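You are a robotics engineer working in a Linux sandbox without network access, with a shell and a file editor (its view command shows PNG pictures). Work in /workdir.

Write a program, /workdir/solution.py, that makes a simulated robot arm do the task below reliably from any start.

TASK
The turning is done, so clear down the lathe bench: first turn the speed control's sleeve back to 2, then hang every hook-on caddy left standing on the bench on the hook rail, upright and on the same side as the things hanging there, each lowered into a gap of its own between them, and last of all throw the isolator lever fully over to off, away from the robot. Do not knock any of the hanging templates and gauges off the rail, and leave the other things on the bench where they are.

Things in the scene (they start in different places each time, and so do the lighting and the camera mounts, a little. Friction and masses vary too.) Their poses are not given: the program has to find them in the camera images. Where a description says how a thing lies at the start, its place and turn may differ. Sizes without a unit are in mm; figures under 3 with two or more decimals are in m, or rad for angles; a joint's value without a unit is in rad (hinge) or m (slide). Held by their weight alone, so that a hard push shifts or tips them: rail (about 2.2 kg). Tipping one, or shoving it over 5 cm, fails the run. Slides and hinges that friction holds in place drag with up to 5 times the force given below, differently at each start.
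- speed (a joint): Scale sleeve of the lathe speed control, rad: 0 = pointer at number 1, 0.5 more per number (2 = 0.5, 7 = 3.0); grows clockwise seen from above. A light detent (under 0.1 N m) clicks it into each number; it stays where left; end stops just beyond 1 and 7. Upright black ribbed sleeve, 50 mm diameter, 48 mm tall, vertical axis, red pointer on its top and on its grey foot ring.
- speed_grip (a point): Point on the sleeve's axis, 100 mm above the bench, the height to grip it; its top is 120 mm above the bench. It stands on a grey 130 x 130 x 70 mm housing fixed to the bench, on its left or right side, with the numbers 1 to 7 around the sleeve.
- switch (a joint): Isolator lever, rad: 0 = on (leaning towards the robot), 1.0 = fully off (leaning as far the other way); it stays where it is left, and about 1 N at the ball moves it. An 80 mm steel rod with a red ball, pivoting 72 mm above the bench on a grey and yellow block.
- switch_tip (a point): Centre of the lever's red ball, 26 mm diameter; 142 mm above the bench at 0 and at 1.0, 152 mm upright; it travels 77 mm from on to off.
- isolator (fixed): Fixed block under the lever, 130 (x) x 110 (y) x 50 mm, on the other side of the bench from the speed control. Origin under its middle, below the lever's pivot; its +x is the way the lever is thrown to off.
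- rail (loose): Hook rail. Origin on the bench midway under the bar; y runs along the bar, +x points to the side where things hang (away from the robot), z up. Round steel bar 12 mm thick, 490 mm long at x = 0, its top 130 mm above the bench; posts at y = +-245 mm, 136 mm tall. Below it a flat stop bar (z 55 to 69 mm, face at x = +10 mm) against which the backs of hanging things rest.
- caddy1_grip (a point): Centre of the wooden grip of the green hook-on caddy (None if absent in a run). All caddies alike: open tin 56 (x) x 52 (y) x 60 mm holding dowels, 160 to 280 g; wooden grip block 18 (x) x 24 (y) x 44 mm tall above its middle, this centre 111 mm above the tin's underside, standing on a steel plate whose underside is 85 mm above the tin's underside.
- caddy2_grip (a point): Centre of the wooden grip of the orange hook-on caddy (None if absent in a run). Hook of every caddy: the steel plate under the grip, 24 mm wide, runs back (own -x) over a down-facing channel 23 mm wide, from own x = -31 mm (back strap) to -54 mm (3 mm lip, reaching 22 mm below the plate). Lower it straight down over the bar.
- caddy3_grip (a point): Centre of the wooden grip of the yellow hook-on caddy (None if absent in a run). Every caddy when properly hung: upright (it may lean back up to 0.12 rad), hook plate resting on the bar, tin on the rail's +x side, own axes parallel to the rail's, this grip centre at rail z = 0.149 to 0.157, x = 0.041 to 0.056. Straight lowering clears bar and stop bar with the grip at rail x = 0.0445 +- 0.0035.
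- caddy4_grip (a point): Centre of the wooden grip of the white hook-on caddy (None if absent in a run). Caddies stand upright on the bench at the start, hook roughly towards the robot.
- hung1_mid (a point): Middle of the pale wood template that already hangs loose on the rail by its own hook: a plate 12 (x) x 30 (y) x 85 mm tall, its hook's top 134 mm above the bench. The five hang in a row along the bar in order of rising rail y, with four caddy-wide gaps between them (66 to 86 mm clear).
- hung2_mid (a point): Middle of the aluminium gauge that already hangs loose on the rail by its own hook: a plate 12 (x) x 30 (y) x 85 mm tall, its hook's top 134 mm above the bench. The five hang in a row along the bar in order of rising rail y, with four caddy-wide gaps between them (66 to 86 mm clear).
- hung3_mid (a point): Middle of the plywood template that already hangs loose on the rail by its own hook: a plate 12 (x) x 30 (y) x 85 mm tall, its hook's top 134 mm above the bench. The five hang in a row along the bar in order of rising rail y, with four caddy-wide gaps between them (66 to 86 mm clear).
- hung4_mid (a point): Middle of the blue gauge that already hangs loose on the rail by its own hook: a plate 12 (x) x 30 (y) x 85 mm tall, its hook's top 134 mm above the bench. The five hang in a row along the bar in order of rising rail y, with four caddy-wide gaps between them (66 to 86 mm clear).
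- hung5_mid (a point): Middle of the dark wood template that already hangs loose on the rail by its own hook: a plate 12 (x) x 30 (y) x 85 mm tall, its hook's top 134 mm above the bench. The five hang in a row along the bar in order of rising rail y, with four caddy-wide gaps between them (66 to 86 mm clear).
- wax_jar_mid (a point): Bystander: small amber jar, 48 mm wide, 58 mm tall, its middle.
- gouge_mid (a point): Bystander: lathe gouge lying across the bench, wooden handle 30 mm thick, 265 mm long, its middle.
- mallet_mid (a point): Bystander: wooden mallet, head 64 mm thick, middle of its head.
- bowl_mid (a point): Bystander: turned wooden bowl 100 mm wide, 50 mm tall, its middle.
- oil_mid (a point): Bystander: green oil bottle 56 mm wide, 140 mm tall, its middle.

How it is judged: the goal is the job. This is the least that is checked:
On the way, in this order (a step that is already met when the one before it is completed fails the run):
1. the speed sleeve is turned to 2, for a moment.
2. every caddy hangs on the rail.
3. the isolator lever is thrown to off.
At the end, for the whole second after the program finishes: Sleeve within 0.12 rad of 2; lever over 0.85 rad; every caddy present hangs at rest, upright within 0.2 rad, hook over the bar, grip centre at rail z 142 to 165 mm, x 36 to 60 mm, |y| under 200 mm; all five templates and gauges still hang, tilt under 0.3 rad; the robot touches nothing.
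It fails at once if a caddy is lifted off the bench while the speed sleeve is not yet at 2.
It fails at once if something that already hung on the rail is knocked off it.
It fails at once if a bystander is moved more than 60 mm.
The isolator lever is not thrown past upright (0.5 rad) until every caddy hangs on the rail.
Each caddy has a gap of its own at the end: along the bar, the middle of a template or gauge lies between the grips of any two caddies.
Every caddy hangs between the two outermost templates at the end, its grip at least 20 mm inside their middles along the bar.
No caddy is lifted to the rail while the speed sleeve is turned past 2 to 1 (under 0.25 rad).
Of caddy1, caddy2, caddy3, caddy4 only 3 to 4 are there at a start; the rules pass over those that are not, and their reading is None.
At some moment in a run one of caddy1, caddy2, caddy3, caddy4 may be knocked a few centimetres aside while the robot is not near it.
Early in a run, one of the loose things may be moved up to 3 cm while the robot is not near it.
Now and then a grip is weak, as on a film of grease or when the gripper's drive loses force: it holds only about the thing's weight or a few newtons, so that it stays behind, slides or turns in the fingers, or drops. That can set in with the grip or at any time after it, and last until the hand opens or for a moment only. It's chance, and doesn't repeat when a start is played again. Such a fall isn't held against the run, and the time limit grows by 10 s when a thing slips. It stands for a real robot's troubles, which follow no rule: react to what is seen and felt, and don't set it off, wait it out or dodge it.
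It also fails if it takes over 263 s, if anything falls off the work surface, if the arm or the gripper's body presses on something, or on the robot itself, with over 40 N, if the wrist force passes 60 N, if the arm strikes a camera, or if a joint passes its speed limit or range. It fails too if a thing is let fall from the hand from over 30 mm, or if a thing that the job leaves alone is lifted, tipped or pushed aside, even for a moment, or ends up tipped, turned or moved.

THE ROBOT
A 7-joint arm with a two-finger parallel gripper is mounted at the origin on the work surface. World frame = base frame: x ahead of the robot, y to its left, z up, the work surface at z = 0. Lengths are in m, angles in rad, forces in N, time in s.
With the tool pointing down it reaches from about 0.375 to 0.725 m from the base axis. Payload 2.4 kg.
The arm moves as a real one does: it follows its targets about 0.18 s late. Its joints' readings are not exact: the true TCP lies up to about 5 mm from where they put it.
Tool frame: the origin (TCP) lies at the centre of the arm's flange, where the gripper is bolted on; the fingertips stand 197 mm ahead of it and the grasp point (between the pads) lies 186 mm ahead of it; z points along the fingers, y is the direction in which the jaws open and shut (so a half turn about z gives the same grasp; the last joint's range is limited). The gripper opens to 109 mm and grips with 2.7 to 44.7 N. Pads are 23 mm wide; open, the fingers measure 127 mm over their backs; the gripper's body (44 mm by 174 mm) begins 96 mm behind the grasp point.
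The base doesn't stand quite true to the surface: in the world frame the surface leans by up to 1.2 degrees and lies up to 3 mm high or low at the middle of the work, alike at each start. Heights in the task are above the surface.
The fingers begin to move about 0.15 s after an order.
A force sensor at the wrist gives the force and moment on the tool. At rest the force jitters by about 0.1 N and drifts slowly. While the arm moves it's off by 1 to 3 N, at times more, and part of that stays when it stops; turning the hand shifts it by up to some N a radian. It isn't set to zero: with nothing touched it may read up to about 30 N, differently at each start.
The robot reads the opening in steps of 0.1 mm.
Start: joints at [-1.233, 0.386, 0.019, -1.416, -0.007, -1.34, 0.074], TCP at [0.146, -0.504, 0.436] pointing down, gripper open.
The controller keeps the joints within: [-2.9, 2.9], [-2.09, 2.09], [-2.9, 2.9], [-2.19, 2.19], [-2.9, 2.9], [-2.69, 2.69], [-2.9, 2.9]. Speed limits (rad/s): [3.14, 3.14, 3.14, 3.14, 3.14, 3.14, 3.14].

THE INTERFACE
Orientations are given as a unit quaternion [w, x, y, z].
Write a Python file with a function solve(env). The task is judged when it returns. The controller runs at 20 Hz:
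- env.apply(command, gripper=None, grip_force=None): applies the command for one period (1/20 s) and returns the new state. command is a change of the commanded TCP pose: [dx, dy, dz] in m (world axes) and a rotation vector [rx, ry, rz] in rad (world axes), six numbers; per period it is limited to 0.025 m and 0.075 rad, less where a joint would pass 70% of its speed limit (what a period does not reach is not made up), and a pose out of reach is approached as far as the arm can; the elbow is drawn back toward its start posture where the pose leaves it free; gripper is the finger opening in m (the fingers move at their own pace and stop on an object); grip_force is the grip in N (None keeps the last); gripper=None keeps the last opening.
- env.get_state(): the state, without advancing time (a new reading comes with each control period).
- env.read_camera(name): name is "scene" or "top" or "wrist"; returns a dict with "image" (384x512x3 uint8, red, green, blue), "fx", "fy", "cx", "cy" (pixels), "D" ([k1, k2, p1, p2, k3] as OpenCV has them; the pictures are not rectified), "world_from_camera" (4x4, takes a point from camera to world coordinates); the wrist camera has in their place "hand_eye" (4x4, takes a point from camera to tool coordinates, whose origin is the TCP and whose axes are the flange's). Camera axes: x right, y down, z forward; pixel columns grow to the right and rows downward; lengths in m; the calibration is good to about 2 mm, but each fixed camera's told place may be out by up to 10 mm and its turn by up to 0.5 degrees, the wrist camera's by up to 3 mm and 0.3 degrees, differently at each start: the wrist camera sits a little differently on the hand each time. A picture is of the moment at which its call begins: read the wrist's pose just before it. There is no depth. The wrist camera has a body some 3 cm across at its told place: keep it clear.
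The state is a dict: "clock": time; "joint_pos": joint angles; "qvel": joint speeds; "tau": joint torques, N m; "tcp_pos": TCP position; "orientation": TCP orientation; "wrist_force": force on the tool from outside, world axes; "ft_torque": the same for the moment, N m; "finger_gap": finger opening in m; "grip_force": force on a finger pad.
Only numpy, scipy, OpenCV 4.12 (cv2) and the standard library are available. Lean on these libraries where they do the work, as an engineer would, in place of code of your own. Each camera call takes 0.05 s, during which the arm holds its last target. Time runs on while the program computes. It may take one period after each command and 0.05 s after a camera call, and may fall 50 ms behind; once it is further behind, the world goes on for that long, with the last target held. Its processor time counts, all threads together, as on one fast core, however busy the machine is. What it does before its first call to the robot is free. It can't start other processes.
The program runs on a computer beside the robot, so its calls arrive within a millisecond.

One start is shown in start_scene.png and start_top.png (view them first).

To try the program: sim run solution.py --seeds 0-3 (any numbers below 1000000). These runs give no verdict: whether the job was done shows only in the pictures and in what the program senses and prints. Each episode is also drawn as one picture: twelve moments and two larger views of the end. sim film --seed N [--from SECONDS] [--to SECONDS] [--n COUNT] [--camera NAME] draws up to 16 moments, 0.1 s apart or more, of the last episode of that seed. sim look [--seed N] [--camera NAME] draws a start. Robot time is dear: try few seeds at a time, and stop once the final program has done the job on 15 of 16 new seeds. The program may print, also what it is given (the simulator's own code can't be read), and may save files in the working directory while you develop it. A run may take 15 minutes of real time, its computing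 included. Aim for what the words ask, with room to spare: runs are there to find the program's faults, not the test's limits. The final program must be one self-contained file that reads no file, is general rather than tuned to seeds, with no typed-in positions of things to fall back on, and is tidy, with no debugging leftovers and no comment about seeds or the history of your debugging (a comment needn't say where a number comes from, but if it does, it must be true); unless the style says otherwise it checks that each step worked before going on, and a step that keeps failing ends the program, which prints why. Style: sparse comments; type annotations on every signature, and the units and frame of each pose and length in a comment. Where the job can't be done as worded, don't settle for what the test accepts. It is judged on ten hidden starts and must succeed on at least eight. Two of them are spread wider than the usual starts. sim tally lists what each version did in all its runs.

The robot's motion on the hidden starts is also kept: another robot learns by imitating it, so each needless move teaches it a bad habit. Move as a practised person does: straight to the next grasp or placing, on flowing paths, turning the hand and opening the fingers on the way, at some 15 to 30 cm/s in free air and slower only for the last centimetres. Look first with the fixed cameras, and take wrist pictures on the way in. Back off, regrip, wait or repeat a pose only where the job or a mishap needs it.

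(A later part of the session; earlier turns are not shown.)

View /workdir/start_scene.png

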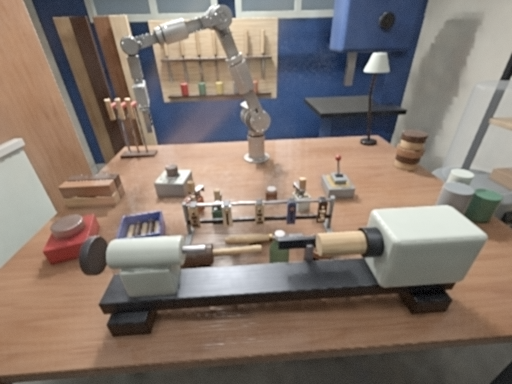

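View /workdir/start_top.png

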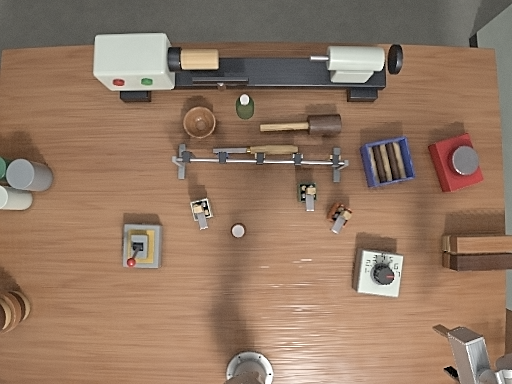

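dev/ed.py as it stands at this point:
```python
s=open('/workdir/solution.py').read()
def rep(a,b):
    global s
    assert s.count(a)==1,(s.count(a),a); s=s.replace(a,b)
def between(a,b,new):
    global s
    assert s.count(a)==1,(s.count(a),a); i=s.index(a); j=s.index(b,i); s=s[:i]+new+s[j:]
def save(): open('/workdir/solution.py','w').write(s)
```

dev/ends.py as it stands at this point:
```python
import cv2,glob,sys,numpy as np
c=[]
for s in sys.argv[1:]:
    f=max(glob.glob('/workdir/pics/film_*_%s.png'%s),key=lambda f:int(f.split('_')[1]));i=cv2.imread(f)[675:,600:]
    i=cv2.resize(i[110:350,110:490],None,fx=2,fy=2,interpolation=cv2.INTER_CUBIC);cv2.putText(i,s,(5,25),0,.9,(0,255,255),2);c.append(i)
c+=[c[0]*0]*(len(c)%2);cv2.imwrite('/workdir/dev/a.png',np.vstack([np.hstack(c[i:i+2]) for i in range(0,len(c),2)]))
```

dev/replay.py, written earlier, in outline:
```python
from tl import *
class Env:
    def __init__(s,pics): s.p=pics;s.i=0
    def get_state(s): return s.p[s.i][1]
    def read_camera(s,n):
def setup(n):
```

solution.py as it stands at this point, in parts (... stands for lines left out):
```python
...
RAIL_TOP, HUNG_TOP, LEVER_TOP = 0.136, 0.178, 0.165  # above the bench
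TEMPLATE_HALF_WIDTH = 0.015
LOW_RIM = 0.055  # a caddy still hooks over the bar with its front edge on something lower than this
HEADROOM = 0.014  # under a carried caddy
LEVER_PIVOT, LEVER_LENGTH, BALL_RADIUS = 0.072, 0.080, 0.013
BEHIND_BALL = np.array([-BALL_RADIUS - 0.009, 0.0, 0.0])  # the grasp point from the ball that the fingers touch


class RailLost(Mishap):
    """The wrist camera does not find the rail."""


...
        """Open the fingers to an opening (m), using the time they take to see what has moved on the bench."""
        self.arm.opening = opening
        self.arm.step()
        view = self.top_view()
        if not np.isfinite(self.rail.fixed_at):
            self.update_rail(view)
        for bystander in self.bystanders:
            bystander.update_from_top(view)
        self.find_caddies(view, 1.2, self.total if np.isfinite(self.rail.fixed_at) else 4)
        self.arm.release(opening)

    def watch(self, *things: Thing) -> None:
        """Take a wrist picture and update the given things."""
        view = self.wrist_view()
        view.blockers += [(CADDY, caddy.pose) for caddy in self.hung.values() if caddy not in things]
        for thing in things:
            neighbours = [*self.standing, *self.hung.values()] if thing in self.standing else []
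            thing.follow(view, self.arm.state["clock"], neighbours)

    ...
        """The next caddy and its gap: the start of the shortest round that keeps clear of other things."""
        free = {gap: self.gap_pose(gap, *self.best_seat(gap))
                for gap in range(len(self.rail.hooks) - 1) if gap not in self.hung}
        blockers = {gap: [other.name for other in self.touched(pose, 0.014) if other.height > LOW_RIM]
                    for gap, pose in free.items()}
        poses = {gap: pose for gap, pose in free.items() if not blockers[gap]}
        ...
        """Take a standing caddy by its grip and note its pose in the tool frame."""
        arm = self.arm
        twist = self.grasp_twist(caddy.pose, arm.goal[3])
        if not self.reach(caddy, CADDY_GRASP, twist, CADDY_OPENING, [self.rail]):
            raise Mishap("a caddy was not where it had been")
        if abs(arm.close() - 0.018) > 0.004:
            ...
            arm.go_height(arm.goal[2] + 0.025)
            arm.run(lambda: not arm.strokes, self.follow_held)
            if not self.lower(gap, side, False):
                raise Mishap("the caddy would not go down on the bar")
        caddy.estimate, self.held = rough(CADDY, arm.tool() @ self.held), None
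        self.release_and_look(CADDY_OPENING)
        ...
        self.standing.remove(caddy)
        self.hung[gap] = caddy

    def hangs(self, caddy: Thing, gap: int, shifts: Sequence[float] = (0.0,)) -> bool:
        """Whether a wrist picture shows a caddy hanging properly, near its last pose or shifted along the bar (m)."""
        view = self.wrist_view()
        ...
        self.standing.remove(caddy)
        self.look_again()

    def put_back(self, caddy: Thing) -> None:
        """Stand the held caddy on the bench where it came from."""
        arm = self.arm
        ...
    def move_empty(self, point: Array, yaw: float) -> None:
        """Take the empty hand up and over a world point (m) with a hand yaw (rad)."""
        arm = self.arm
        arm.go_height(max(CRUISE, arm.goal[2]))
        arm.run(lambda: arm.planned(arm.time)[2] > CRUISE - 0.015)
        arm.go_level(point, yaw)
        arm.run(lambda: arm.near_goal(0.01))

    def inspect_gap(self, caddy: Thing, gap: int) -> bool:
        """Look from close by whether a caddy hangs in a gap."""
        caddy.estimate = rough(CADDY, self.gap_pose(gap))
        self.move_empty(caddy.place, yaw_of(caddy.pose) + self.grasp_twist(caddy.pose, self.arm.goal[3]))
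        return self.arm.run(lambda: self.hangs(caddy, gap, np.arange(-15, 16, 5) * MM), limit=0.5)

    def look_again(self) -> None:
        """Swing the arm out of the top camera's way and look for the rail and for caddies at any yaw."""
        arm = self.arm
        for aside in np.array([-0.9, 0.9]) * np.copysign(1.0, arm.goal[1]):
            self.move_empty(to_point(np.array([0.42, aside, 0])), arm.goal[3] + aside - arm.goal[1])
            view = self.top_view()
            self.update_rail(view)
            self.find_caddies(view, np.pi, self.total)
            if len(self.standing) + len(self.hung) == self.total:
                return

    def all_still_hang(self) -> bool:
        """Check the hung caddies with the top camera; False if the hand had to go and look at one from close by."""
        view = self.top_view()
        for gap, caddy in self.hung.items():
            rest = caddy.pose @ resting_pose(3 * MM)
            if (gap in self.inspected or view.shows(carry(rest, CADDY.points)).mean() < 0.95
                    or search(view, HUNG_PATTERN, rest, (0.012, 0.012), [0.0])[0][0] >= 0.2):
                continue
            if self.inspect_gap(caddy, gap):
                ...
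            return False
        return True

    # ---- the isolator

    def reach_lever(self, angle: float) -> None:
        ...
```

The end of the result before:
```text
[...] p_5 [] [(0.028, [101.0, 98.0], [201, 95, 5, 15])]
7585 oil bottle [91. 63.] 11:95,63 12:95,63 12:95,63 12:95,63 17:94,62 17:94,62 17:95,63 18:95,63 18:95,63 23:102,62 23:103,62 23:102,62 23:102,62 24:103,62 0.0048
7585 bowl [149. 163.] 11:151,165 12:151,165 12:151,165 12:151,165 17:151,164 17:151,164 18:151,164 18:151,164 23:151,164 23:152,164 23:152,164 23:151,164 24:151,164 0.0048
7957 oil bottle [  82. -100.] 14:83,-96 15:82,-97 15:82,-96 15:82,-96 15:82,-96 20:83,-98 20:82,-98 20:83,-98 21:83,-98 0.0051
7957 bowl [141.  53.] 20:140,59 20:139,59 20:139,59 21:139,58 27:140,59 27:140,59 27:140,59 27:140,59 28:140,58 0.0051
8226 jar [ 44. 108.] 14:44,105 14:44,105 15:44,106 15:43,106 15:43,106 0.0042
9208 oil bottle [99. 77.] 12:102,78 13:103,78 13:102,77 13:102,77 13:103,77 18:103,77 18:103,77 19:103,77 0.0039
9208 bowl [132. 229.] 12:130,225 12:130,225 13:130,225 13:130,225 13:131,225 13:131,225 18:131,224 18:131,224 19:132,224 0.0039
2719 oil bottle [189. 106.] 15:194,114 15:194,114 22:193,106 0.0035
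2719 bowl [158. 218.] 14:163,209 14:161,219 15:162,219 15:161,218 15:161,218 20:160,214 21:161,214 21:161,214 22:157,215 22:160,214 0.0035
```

```bash
cd /workdir/dev; python - <<'E'
from ed import *
between('        blockers = {gap','        in_way =','''
        def tall(pose: Array, depth: float) -> list[str]:
            return [other.name for other in self.touched(pose, depth) if other.height > LOW_RIM]

        poses = {gap: pose for gap, pose in free.items() if not tall(pose, 0.014)}
        if not poses:
            raise Failure(f"the {tall(free.popitem()[1], 0.0)[0]} stands in the last gap and is not to be moved")
        crowding = {gap: self.crowding(pose, 0.015) + 0.03 * len(tall(pose, 0.0)) for gap, pose in poses.items()}
''')
save()
E
cat > spy.txt <<'E'

_h=Job.hangs
def _hangs(self,c,g,shifts=(0.0,)):
    global fit
    F=[];f0=fit
    def f(*a,**k): F.append(f0(*a,**k)); return F[-1]
    fit=f
    try: r=_h(self,c,g,shifts)
    finally: fit=f0
    b=max(F,key=lambda e:e.support);L=np.linalg.inv(self.gap_pose(g))@b.pose
    print('hangs',round(self.arm.state['clock'],1),g,r,((carry(L,[0,0,.111])+[HUNG_X,0,HUNG_Z])*1e3).round(1),Rotation.from_matrix(L[:3,:3]).as_rotvec().round(2),round(b.support,2),self.best_seat(g),[(o.name,(carry(np.linalg.inv(self.gap_pose(g)),o.place)[:2]*1e3).round()) for o in self.bystanders if apart(o.place,c.place)<.11])
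    return r
Job.hangs=_hangs
_l=Job.lower
def _lower(self,g,side,snug):
    r=_l(self,g,side,snug);print('lower',r,side,snug,((self.arm.point()-self.hand_over(self.gap_pose(g,side,snug))[0])@self.rail.pose[:3,:3]*1e3).round(1));return r
Job.lower=_lower
E
cd ..; cat solution.py dev/spy.txt dev/wrap.txt > dev/logged.py; sim run dev/logged.py --seeds 203,118,150; sim tally | tail -2; python dev/ends.py 203 118 150
```

View /workdir/dev/a.png

```text
seed 203: ran (28.73 s, 0.38 s of it while the program computed)
  peaks (forces smoothed over 0.04 s; joint_speed as a share of its limit): {'wrist_N': 13.54, 'joint_speed': 0.58}
  printed:
    lower True 0 False [-0.   0.2 -1.8]
    hangs 11.2 0 True [ 49.2   0.  148.9] [-0.    0.1  -0.01] 0.81 (0, False) [('oil bottle', array([42., 98.]))]
    lower True -1 False [-0.1  0.4 -1.2]
    hangs 17.0 2 True [ 50.1  -5.  150.2] [ 0.01  0.11 -0.01] 0.75 (-1, False) [('oil bottle', array([  42., -106.])), ('bowl', array([60., 65.]))]
    The bowl reaches into a gap that is needed: the caddy will touch it.
    lower True -1 False [-0.1 -0.8  4.5]
    hangs 22.6 3 True [ 40.5  -6.2 160. ] [-0.01 -0.03  0.02] 0.72 (-1, False) [('bowl', array([ 61., -41.]))]
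    Done: sleeve at 0.51 rad, 3 caddies hung, lever at 1.01 rad.
    /workdir/dev/data/run_23006523.pkl clock 27.2
seed 118: ran (74.97 s, 1.77 s of it while the program computed)
  peaks (forces smoothed over 0.04 s; joint_speed as a share of its limit): {'wrist_N': 12.75, 'joint_speed': 0.48}
  printed:
    The bowl reaches into a gap that is needed: the caddy will touch it.
    lower True 1 False [-0.3 -1.   4.2]
    hangs 13.6 3 True [ 40.1   6.  158.7] [-0.02 -0.04  0.  ] 0.83 (1, False) [('bowl', array([69.,  8.]))]
    lower True 1 True [ 0.2 -1.2  1.5]
    hangs 20.0 2 True [ 51.4  11.2 151.4] [-0.01  0.12  0.01] 0.77 (1, True) [('jar', array([-88., -12.])), ('oil bottle', array([ 54., -21.]))]
    lower True 0 False [-0.  -0.5  1.6]
    hangs 25.7 1 True [ 50.2  -0.1 152.1] [-0.01  0.1   0.01] 0.78 (0, False) [('oil bottle', array([55., 86.]))]
    lower True 0 False [-0.3 -1.8  2.2]
    hangs 31.1 0 True [ 50.9  -1.3 152.2] [-0.01  0.11  0.01] 0.85 (0, False) []
    hangs 36.9 3 False [ 42.3   8.8 154.4] [-0.    0.03  0.02] 0.34 (1, False) [('bowl', array([66.,  8.]))]
    hangs 37.0 3 False [ 42.8   6.  154.4] [0.01 0.04 0.  ] 0.29 (1, False) [('bowl', array([66.,  8.]))]
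    hangs 37.2 3 False [ 46.  -11.  154.6] [0.02 0.09 0.01] 0.3 (1, False) [('bowl', array([66.,  8.]))]
    hangs 37.3 3 False [ 43.   10.1 152.8] [-0.01  0.03  0.02] 0.29 (1, False) [('bowl', array([66.,  8.]))]
    hangs 37.4 3 False [ 42.1   6.6 156.3] [0.01 0.02 0.01] 0.34 (1, False) [('bowl', array([66.,  8.]))]
    hangs 37.5 3 False [ 46.9 -13.8 152.7] [0.   0.1  0.02] 0.32 (1, False) [('bowl', array([66.,  8.]))]
    A caddy has come off the rail.
    At 44.7 s a caddy was not where it had been: recovering.
    hangs 45.1 3 False [ 44.7  -6.1 153.9] [-0.    0.05  0.02] 0.36 (1, False) [('bowl', array([69., 11.]))]
    hangs 45.2 3 False [ 41.1  -1.8 154.8] [0.02 0.01 0.02] 0.35 (1, False) [('bowl', array([69., 11.]))]
    hangs 45.3 3 False [ 50.8  -9.7 151.3] [0.01 0.13 0.01] 0.36 (1, False) [('bowl', array([69., 11.]))]
    hangs 45.4 3 False [ 52.1  -9.9 150.5] [0.01 0.16 0.02] 0.34 (1, False) [('bowl', array([69., 11.]))]
    hangs 45.6 3 False [ 52.3  -9.4 150.7] [0.01 0.16 0.02] 0.36 (1, False) [('bowl', array([69., 11.]))]
    hangs 45.8 3 False [ 49.8 -16.5 153.3] [0.01 0.12 0.01] 0.35 (1, False) [('bowl', array([69., 11.]))]
    At 52.9 s a caddy was not where it had been: recovering.
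    hangs 53.2 3 False [ 42.5  -5.3 155.6] [-0.    0.01  0.02] 0.36 (1, False) [('bowl', array([70., 12.]))]
    hangs 53.4 3 False [ 52.6  -1.6 151.4] [0.03 0.15 0.02] 0.34 (1, False) [('bowl', array([70., 12.]))]
    hangs 53.5 3 False [ 52.1  -8.8 150.1] [0.   0.15 0.02] 0.37 (1, False) [('bowl', array([70., 12.]))]
    hangs 53.6 3 False [ 44.6  -9.2 154.3] [0.   0.05 0.02] 0.34 (1, False) [('bowl', array([70., 12.]))]
    hangs 53.8 3 False [ 52.7 -15.3 150.7] [-0.01  0.16  0.02] 0.32 (1, False) [('bowl', array([70., 12.]))]
    hangs 53.9 3 False [ 52.   -8.5 150.4] [-0.    0.15  0.02] 0.38 (1, False) [('bowl', array([70., 12.]))]
    At 61.2 s a caddy was not where it had been: recovering.
    hangs 61.6 3 False [ 45.2  -6.  154.5] [-0.    0.05  0.02] 0.38 (1, False) [('bowl', array([70., 12.]))]
    hangs 61.7 3 False [ 44.8  -8.9 154.6] [0.   0.05 0.01] 0.36 (1, False) [('bowl', array([70., 12.]))]
    hangs 61.8 3 False [ 44.6  -8.4 154.1] [0.   0.05 0.01] 0.39 (1, False) [('bowl', array([70., 12.]))]
    hangs 61.9 3 False [ 52.4  -1.4 151.1] [0.01 0.15 0.02] 0.36 (1, False) [('bowl', array([70., 12.]))]
    hangs 62.0 3 False [ 52.1  -8.6 150.8] [-0.01  0.15  0.03] 0.36 (1, False) [('bowl', array([70., 12.]))]
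    hangs 62.1 3 False [ 52.   -9.2 150.5] [0.   0.15 0.02] 0.34 (1, False) [('bowl', array([70., 12.]))]
    At 69.3 s a caddy was not where it had been: recovering.
    hangs 69.7 3 False [ 45.1  -9.5 154.7] [0.01 0.05 0.01] 0.4 (1, False) [('bowl', array([70., 12.]))]
    hangs 69.8 3 False [ 44.9  -9.4 153.6] [0.   0.05 0.01] 0.34 (1, False) [('bowl', array([70., 12.]))]
    hangs 69.9 3 False [ 52.8  -1.9 151.1] [0.01 0.15 0.02] 0.36 (1, False) [('bowl', array([70., 12.]))]
    hangs 70.0 3 False [ 51.7  -9.  150.6] [0.   0.14 0.01] 0.35 (1, False) [('bowl', array([70., 12.]))]
    hangs 70.1 3 False [ 52.   -9.2 150.1] [0.01 0.15 0.03] 0.35 (1, False) [('bowl', array([70., 12.]))]
    hangs 70.2 3 False [ 44.1  -4.5 154.5] [-0.    0.05  0.01] 0.33 (1, False) [('bowl', array([70., 12.]))]
    hangs 70.3 3 False [ 53.1 -15.6 151.6] [-0.01  0.16  0.02] 0.35 (1, False) [('bowl', array([70., 12.]))]
    Stopped: 4 tries at a caddy failed, the last because a caddy was not where it had been.
    /workdir/dev/data/run_23128364.pkl clock 73.2
seed 150: ran (38.82 s, 0.42 s of it while the program computed)
  peaks (forces smoothed over 0.04 s; joint_speed as a share of its limit): {'wrist_N': 14.18, 'joint_speed': 0.48}
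  printed:
    The bowl reaches into a gap that is needed: the caddy will touch it.
    lower True 1 False [ 0.3 -2.4  4.3]
    hangs 14.9 3 True [ 40.9   8.  160. ] [ 0.   -0.01 -0.02] 0.64 (1, False) [('bowl', array([55., 29.]))]
    lower True 0 False [ 0.1 -0.7  2.1]
    hangs 20.3 2 True [ 51.2  -1.1 152.9] [ 0.01  0.12 -0.01] 0.78 (0, False) []
    lower True 0 False [ 0.2 -0.   0.9]
    hangs 26.7 1 True [ 50.8   0.5 151.9] [-0.01  0.11  0.01] 0.8 (0, False) []
    lower True 0 False [0.2 0.2 0.8]
    hangs 32.6 0 True [ 50.4   0.9 151.7] [-0.01  0.1   0.02] 0.79 (0, False) []
    Done: sleeve at 0.49 rad, 4 caddies hung, lever at 1.01 rad.
    /workdir/dev/data/run_23022047.pkl clock 37.3
seed 118 drawn, picture: /workdir/pics/film_30_118.png
seed 150 drawn, picture: /workdir/pics/film_30_150.png
seed 203 drawn, picture: /workdir/pics/film_30_203.png
3 run
version 11, dev/logged.py: 3 runs, on seeds 118,150,203; peak wrist force 14 N, highest fall 0 mm, largest shift of a thing to be left alone 6 mm
The program as it stands hasn't run.
```

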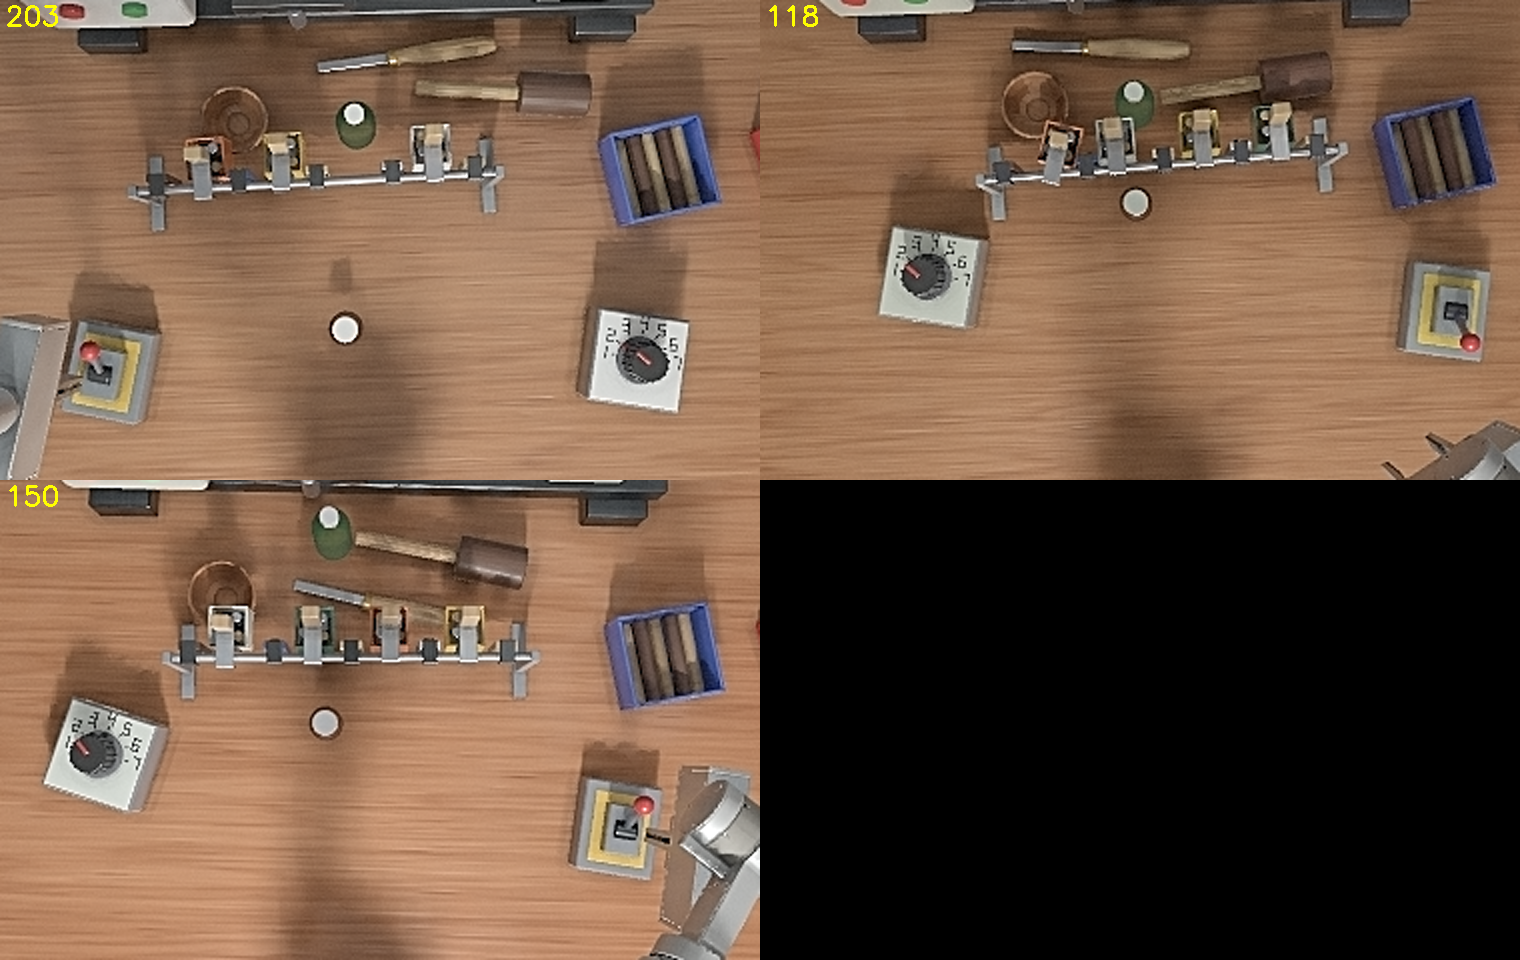

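```bash
cd /workdir/dev; cat > t28.py <<'E'
from replay import *
c=[]
for n,ts in (('8364',(13.6,14,14.3,18,18.6,19,19.9,24,24.5,29.7,37,45.3)),('2047',(14.9,15.3,19,20.3,25,31))):
    log,pics,e,j,tops=setup(n)
    V=list(rail_views(pics,e,j,tops[1]))
    for s,v in V[:25]: j.rail.follow(v,s['clock'])
    for t in ts:
        s,v=min(V,key=lambda x:abs(x[0]['clock']-t))
        i=v.plan_view(j.gap_pose(3),.06,(120,120),.7*MM)[::-1,::-1,::-1].copy()
        cv2.putText(i,'%s %.1f'%(n,s['clock']),(5,15),0,.5,(0,255,255),1);c.append(i)
c+=[c[0]*0]*(-len(c)%6)
for n in ('8364','2047','6523'):
  log,pics,e,j,tops=setup(n)
  for k in tops[2:8]:
    e.i=k;j.arm.state=pics[k][1];i=j.top_view().plan_view(j.gap_pose(3),.06,(120,120),.7*MM)[::-1,::-1,::-1].copy();cv2.putText(i,'%s %.1f'%(n,pics[k][1]['clock']),(5,15),0,.5,(0,255,255),1);c.append(i)
  c+=[c[0]*0]*(-len(c)%6)
cv2.imwrite('a.png',np.vstack([np.hstack(c[i:i+6]) for i in range(0,len(c),6)]))
E
python t28.py
```

View /workdir/dev/a.png

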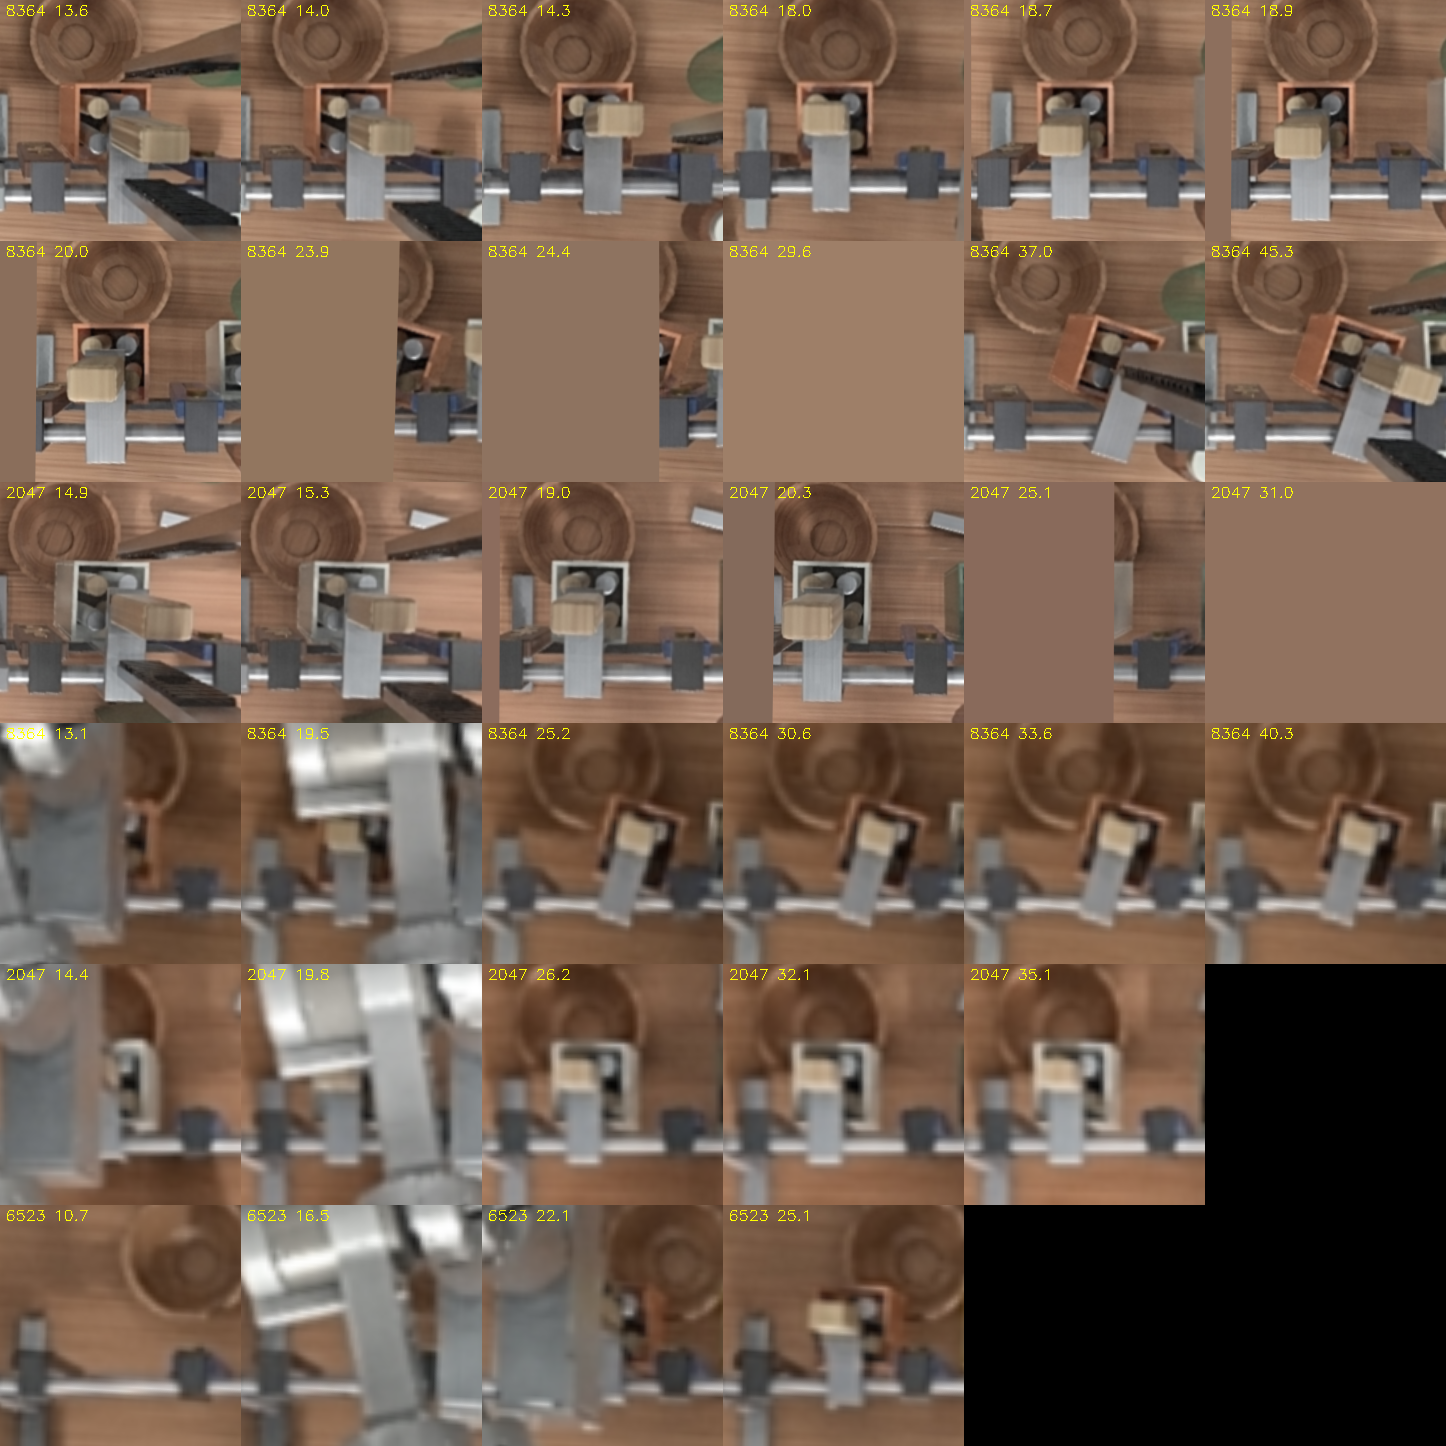

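```bash
cd /workdir/dev; python - <<'E'
from ed import *
between('    def hangs(','    def put_back','''    def hangs(self, caddy: Thing, gap: int) -> bool:
        """Whether a wrist picture shows a caddy hanging properly where it was let go."""
        view = self.wrist_view()
        starts = [caddy.pose @ resting_pose(slide * MM) for slide in range(-3, 6, 2)]
        found = max((fit(view, CADDY, Estimate(start, spread(0.003, 0.003, 0.03, 0.03))) for start in starts),
                    key=lambda estimate: estimate.support)
        return found.support > 0.5 and self.is_seated(found.pose, gap)

    def is_seated(self, pose: Array, gap: int) -> bool:
        """Whether a caddy at a world pose hangs upright and square in a gap."""
        local = np.linalg.inv(self.gap_pose(gap)) @ pose
        x, y, z = carry(local, [0, 0, 0.111]) + [HUNG_X, 0, HUNG_Z]  # m: the grip's rail x and z, y from the middle
        in_place = 0.037 < x < 0.059 and abs(y) < 0.04 and 0.143 < z < 0.164
        return in_place and tilt_of(local) < 0.18 and abs(yaw_of(local)) < ASKEW

    def recover(self, caddy: Thing, gap: int) -> None:
        """After a mishap: put down what is still held, and find out where the caddy now is."""
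        arm = self.arm
        arm.halt()
        arm.trimming = True
        if self.held is not None and arm.state["finger_gap"] > 0.012:
            self.put_back(caddy)
        self.held = None
        arm.release(CADDY_OPENING)
        if apart(arm.point(), self.gap_pose(gap)[:3, 3]) < 0.03:
            self.standing.remove(caddy)
            self.inspect_gap(caddy, gap)
        elif not arm.run(lambda: caddy.fixed_at >= arm.state["clock"], lambda: self.watch(caddy), 0.5):
            self.standing.remove(caddy)
            self.look_again()

''')
between('    def inspect_gap(','    def look_again','''    def inspect_gap(self, caddy: Thing, gap: int) -> None:
        """Look from close by for a caddy in a gap, and list it as hung or as still to be picked up."""
        rest = self.gap_pose(gap) @ resting_pose(0.0)
        self.move_empty(rest[:3, 3], yaw_of(rest) + self.grasp_twist(rest, self.arm.goal[3]))
        probe = Thing(CADDY, HUNG_PATTERN, Estimate(rest, spread(0.003, 0.004, 0.05, 0.03)), yaw_reach=0.45)
        for _ in range(TRIES):
            self.arm.step()
            probe.follow(self.wrist_view(), self.arm.state["clock"])
        if not self.just_seen(probe):
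            print("The caddy is not on the rail.")
            self.look_again()
            return
        caddy.estimate, caddy.fixed_at = probe.estimate, probe.fixed_at
        if self.is_seated(caddy.pose, gap):
            self.hung[gap] = caddy
            self.inspected.add(gap)
        else:
            print("The caddy hangs askew: hanging it again.")
            self.standing.append(caddy)

''')
between('        view = self.top_view()\n        for gap, caddy in self.hung.items():','    # ---- the isolator','''        view = self.top_view()
        for gap in self.hung.keys() - self.inspected:
            rest = self.gap_pose(gap) @ resting_pose(3 * MM)
            if view.shows(carry(rest, CADDY.points)).mean() < 0.95:
                continue
            score, pose = search(view, HUNG_PATTERN, rest, (0.015, 0.04), np.linspace(-0.45, 0.45, 11))[0]
            if score < 0.2 or abs(yaw_of(np.linalg.inv(rest) @ pose)) > ASKEW + 0.05:
                print("A caddy no longer hangs as it was left: looking at it.")
                self.update_rail(view)
                self.inspect_gap(self.hung.pop(gap), gap)
                return False
        return True

''')
rep('''HEADROOM = 0.014''','''ASKEW = 0.15  # rad of yaw from the rail
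HEADROOM = 0.014''')
rep('''        if not self.reach(caddy, CADDY_GRASP, twist, CADDY_OPENING, [self.rail]):''','''        spot = CADDY_GRASP + [0.025 * caddy.pose[2, 0], 0, 0]  # m, caddy frame: one that leans straightens on its hook
        if not self.reach(caddy, spot, twist, CADDY_OPENING, [self.rail]):''')
rep('raise Mishap("the caddy would not go down','raise RailLost("the caddy would not go down')
rep('"""The wrist camera does not find the rail."""','"""The rail or its templates are not where they were thought to be."""')
rep('''        arm.go_height(max(CRUISE, arm.goal[2]))
        arm.run(lambda: arm.planned(arm.time)[2] > CRUISE - 0.015)
''','''        arm.go_height(max(CRUISE, arm.goal[2]))
        arm.run(lambda: arm.planned(arm.time)[2] > CRUISE - 0.015)
        arm.opening = CADDY_OPENING
''')
save()
E
cat > t29.py <<'E'
from replay import *
for n in '8364 2047 6523 9068 9208 7957 3162 8226 7585'.split():
    log,pics,e,j,tops=setup(n)
    V=list(rail_views(pics,e,j,tops[1]))
    for s,v in V[:75]: j.rail.follow(v,s['clock'])
    k=tops[6] if n=='8364' else tops[-1];e.i=k;j.arm.state=pics[k][1];v=j.top_view();o=[]
    for g in range(4):
        rest=j.gap_pose(g)@resting_pose(.003);t=time.process_time();sc,p=search(v,HUNG_PATTERN,rest,(0.015,0.04),np.linspace(-.45,.45,11))[0];L=np.linalg.inv(rest)@p
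        o.append('%.2f %.2f (%.0f %.0f) vis %.2f'%(sc,yaw_of(L),*L[:2,3]*1e3,v.shows(carry(rest,CADDY.points)).mean()))
    r=find_rail(v,j.rail.pose,(.05,.05),.15)
    print(n,o,round(time.process_time()-t,3),None if r is None else (carry(np.linalg.inv(j.rail.pose)@r.pose,np.c_[np.zeros(5),r.hooks,np.zeros(5)])[:,1]*1e3-(j.rail.hooks+j.rail.estimate.slides)*1e3).round())
    for g,ts in {'8364':[(3,36.9),(3,45.1),(3,53.2),(3,13.6),(2,20),(1,25.7)],'2047':[(3,14.9),(2,20.3)],'6523':[(3,22.6),(0,11.2)]}.get(n,[]):
        pr=Thing(CADDY,HUNG_PATTERN,Estimate(j.gap_pose(g)@resting_pose(0),spread(.003,.004,.05,.03)),yaw_reach=.45)
        for s,v in [x for x in V if ts-.06<x[0]['clock']<ts+.4][:4]:
            pr.follow(v,s['clock']);L=np.linalg.inv(j.gap_pose(g))@pr.pose
            print('   %.1f'%s['clock'],pr.fixed_at==s['clock'],round(pr.estimate.support,2),((carry(L,[0,0,.111])+[HUNG_X,0,HUNG_Z])*1e3).round(1),Rotation.from_matrix(L[:3,:3]).as_rotvec().round(2),j.is_seated(pr.pose,g))
E
python t29.py
```

```text
8364 ['0.68 0.09 (-3 0) vis 1.00', '0.77 -0.00 (-9 -0) vis 1.00', '0.64 -0.18 (-9 9) vis 1.00', '0.55 -0.45 (-15 -27) vis 1.00'] 0.017 [-1. -6.  1. -3.  0.]
   36.9 False 0.0 [ 45.8  -0.  153.6] [ 0.    0.05 -0.  ] True
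   37.0 True 0.69 [ 45.5 -31.3 152. ] [ 0.04  0.1  -0.32] False
   37.2 True 0.68 [ 45.4 -31.3 151.5] [ 0.04  0.09 -0.32] False
   37.3 True 0.69 [ 45.4 -31.4 151.3] [ 0.04  0.09 -0.32] False
   45.1 True 0.68 [ 38.3 -26.9 159.8] [ 0.03 -0.01 -0.29] False
   45.2 True 0.8 [ 38.2 -27.4 161.5] [ 0.06 -0.02 -0.3 ] False
   45.3 True 0.82 [ 38.2 -27.3 161.8] [ 0.06 -0.03 -0.3 ] False
   45.4 True 0.8 [ 38.2 -27.4 161.7] [ 0.06 -0.03 -0.3 ] False
   53.2 False 0.0 [ 45.8  -0.  153.6] [ 0.    0.05 -0.  ] True
   53.4 True 0.59 [ 36.5 -26.9 155.4] [ 0.01 -0.02 -0.27] False
   53.5 False 0.59 [ 36.5 -26.9 155.4] [ 0.01 -0.02 -0.27] False
   13.6 True 0.6 [ 43.1   3.3 157.1] [-0.    0.06 -0.02] True
   13.8 False 0.6 [ 43.1   3.3 157.1] [-0.    0.06 -0.02] True
   20.0 True 0.75 [ 49.7  10.4 152.6] [-0.01  0.11  0.01] True
   20.2 True 0.84 [ 49.6  10.5 152.8] [-0.01  0.11  0.01] True
   25.7 True 0.78 [ 49.7  -0.5 153. ] [-0.01  0.1   0.01] True
   25.8 True 0.77 [ 49.8  -0.6 153. ] [-0.01  0.1   0.01] True
   26.1 True 0.79 [ 49.9  -0.6 153. ] [-0.01  0.1   0.01] True
2047 ['0.66 -0.09 (-6 3) vis 1.00', '0.75 0.09 (-6 3) vis 1.00', '0.72 -0.00 (-3 3) vis 1.00', '0.34 -0.00 (-12 12) vis 1.00'] 0.018 [4. 3. 2. 2. 1.]
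   14.9 True 0.62 [ 45.1  10.2 157.9] [-0.02  0.02 -0.02] True
   15.1 True 0.66 [ 44.7  10.5 158.7] [-0.02  0.01 -0.02] True
   20.3 True 0.8 [ 50.6   1.1 151.8] [ 0.01  0.12 -0.  ] True
   20.5 True 0.75 [ 50.6   1.3 152.1] [ 0.01  0.12 -0.  ] True
6523 ['0.66 -0.00 (-3 3) vis 1.00', '0.11 0.45 (-6 -36) vis 1.00', '0.69 0.09 (0 -0) vis 1.00', '0.57 0.36 (-12 6) vis 1.00'] 0.029 [-1.  1.  6.  4.  5.]
   22.6 False 0.0 [ 45.8   0.  153.6] [0.   0.05 0.  ] True
   22.8 False 0.0 [ 45.8   0.  153.6] [0.   0.05 0.  ] True
   11.2 True 0.79 [ 52.7  -0.6 153.5] [ 0.    0.09 -0.01] True
   11.3 True 0.85 [ 52.8  -0.6 153.5] [ 0.    0.09 -0.01] True
   11.6 True 0.86 [ 52.3  -0.5 153.7] [ 0.    0.09 -0.01] True
9068 ['0.10 -0.36 (-6 42) vis 1.00', '0.59 -0.09 (3 0) vis 1.00', '0.55 -0.09 (3 3) vis 1.00', '0.73 0.09 (3 0) vis 1.00'] 0.025 [1. 3. 3. 2. 3.]
9208 ['0.68 -0.00 (0 3) vis 1.00', '0.74 -0.00 (0 -0) vis 1.00', '0.16 -0.18 (-3 -39) vis 1.00', '0.57 0.09 (-3 -0) vis 1.00'] 0.024 [ 2.  1.  3.  2. -0.]
7957 ['0.64 -0.00 (0 -9) vis 1.00', '0.79 -0.09 (-0 3) vis 1.00', '0.72 0.09 (0 -3) vis 1.00', '0.64 -0.09 (3 -3) vis 1.00'] 0.027 [-4. -4. -3. -0. -2.]
3162 ['0.60 -0.09 (-6 -0) vis 1.00', '0.72 -0.00 (-9 0) vis 1.00', '0.61 -0.00 (-6 3) vis 1.00', '0.75 0.09 (-9 3) vis 1.00'] 0.026 [1. 3. 1. 1. 1.]
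8226 ['0.49 0.18 (3 3) vis 1.00', '0.08 0.45 (-12 -33) vis 1.00', '0.91 -0.09 (3 3) vis 1.00', '0.78 -0.00 (-0 3) vis 1.00'] 0.017 [1. 2. 3. 3. 6.]
7585 ['0.78 -0.09 (-3 -0) vis 1.00', '0.67 -0.00 (0 3) vis 1.00', '0.63 -0.00 (-3 0) vis 1.00', '0.56 -0.00 (-3 0) vis 1.00'] 0.018 [2. 2. 3. 2. 2.]
```

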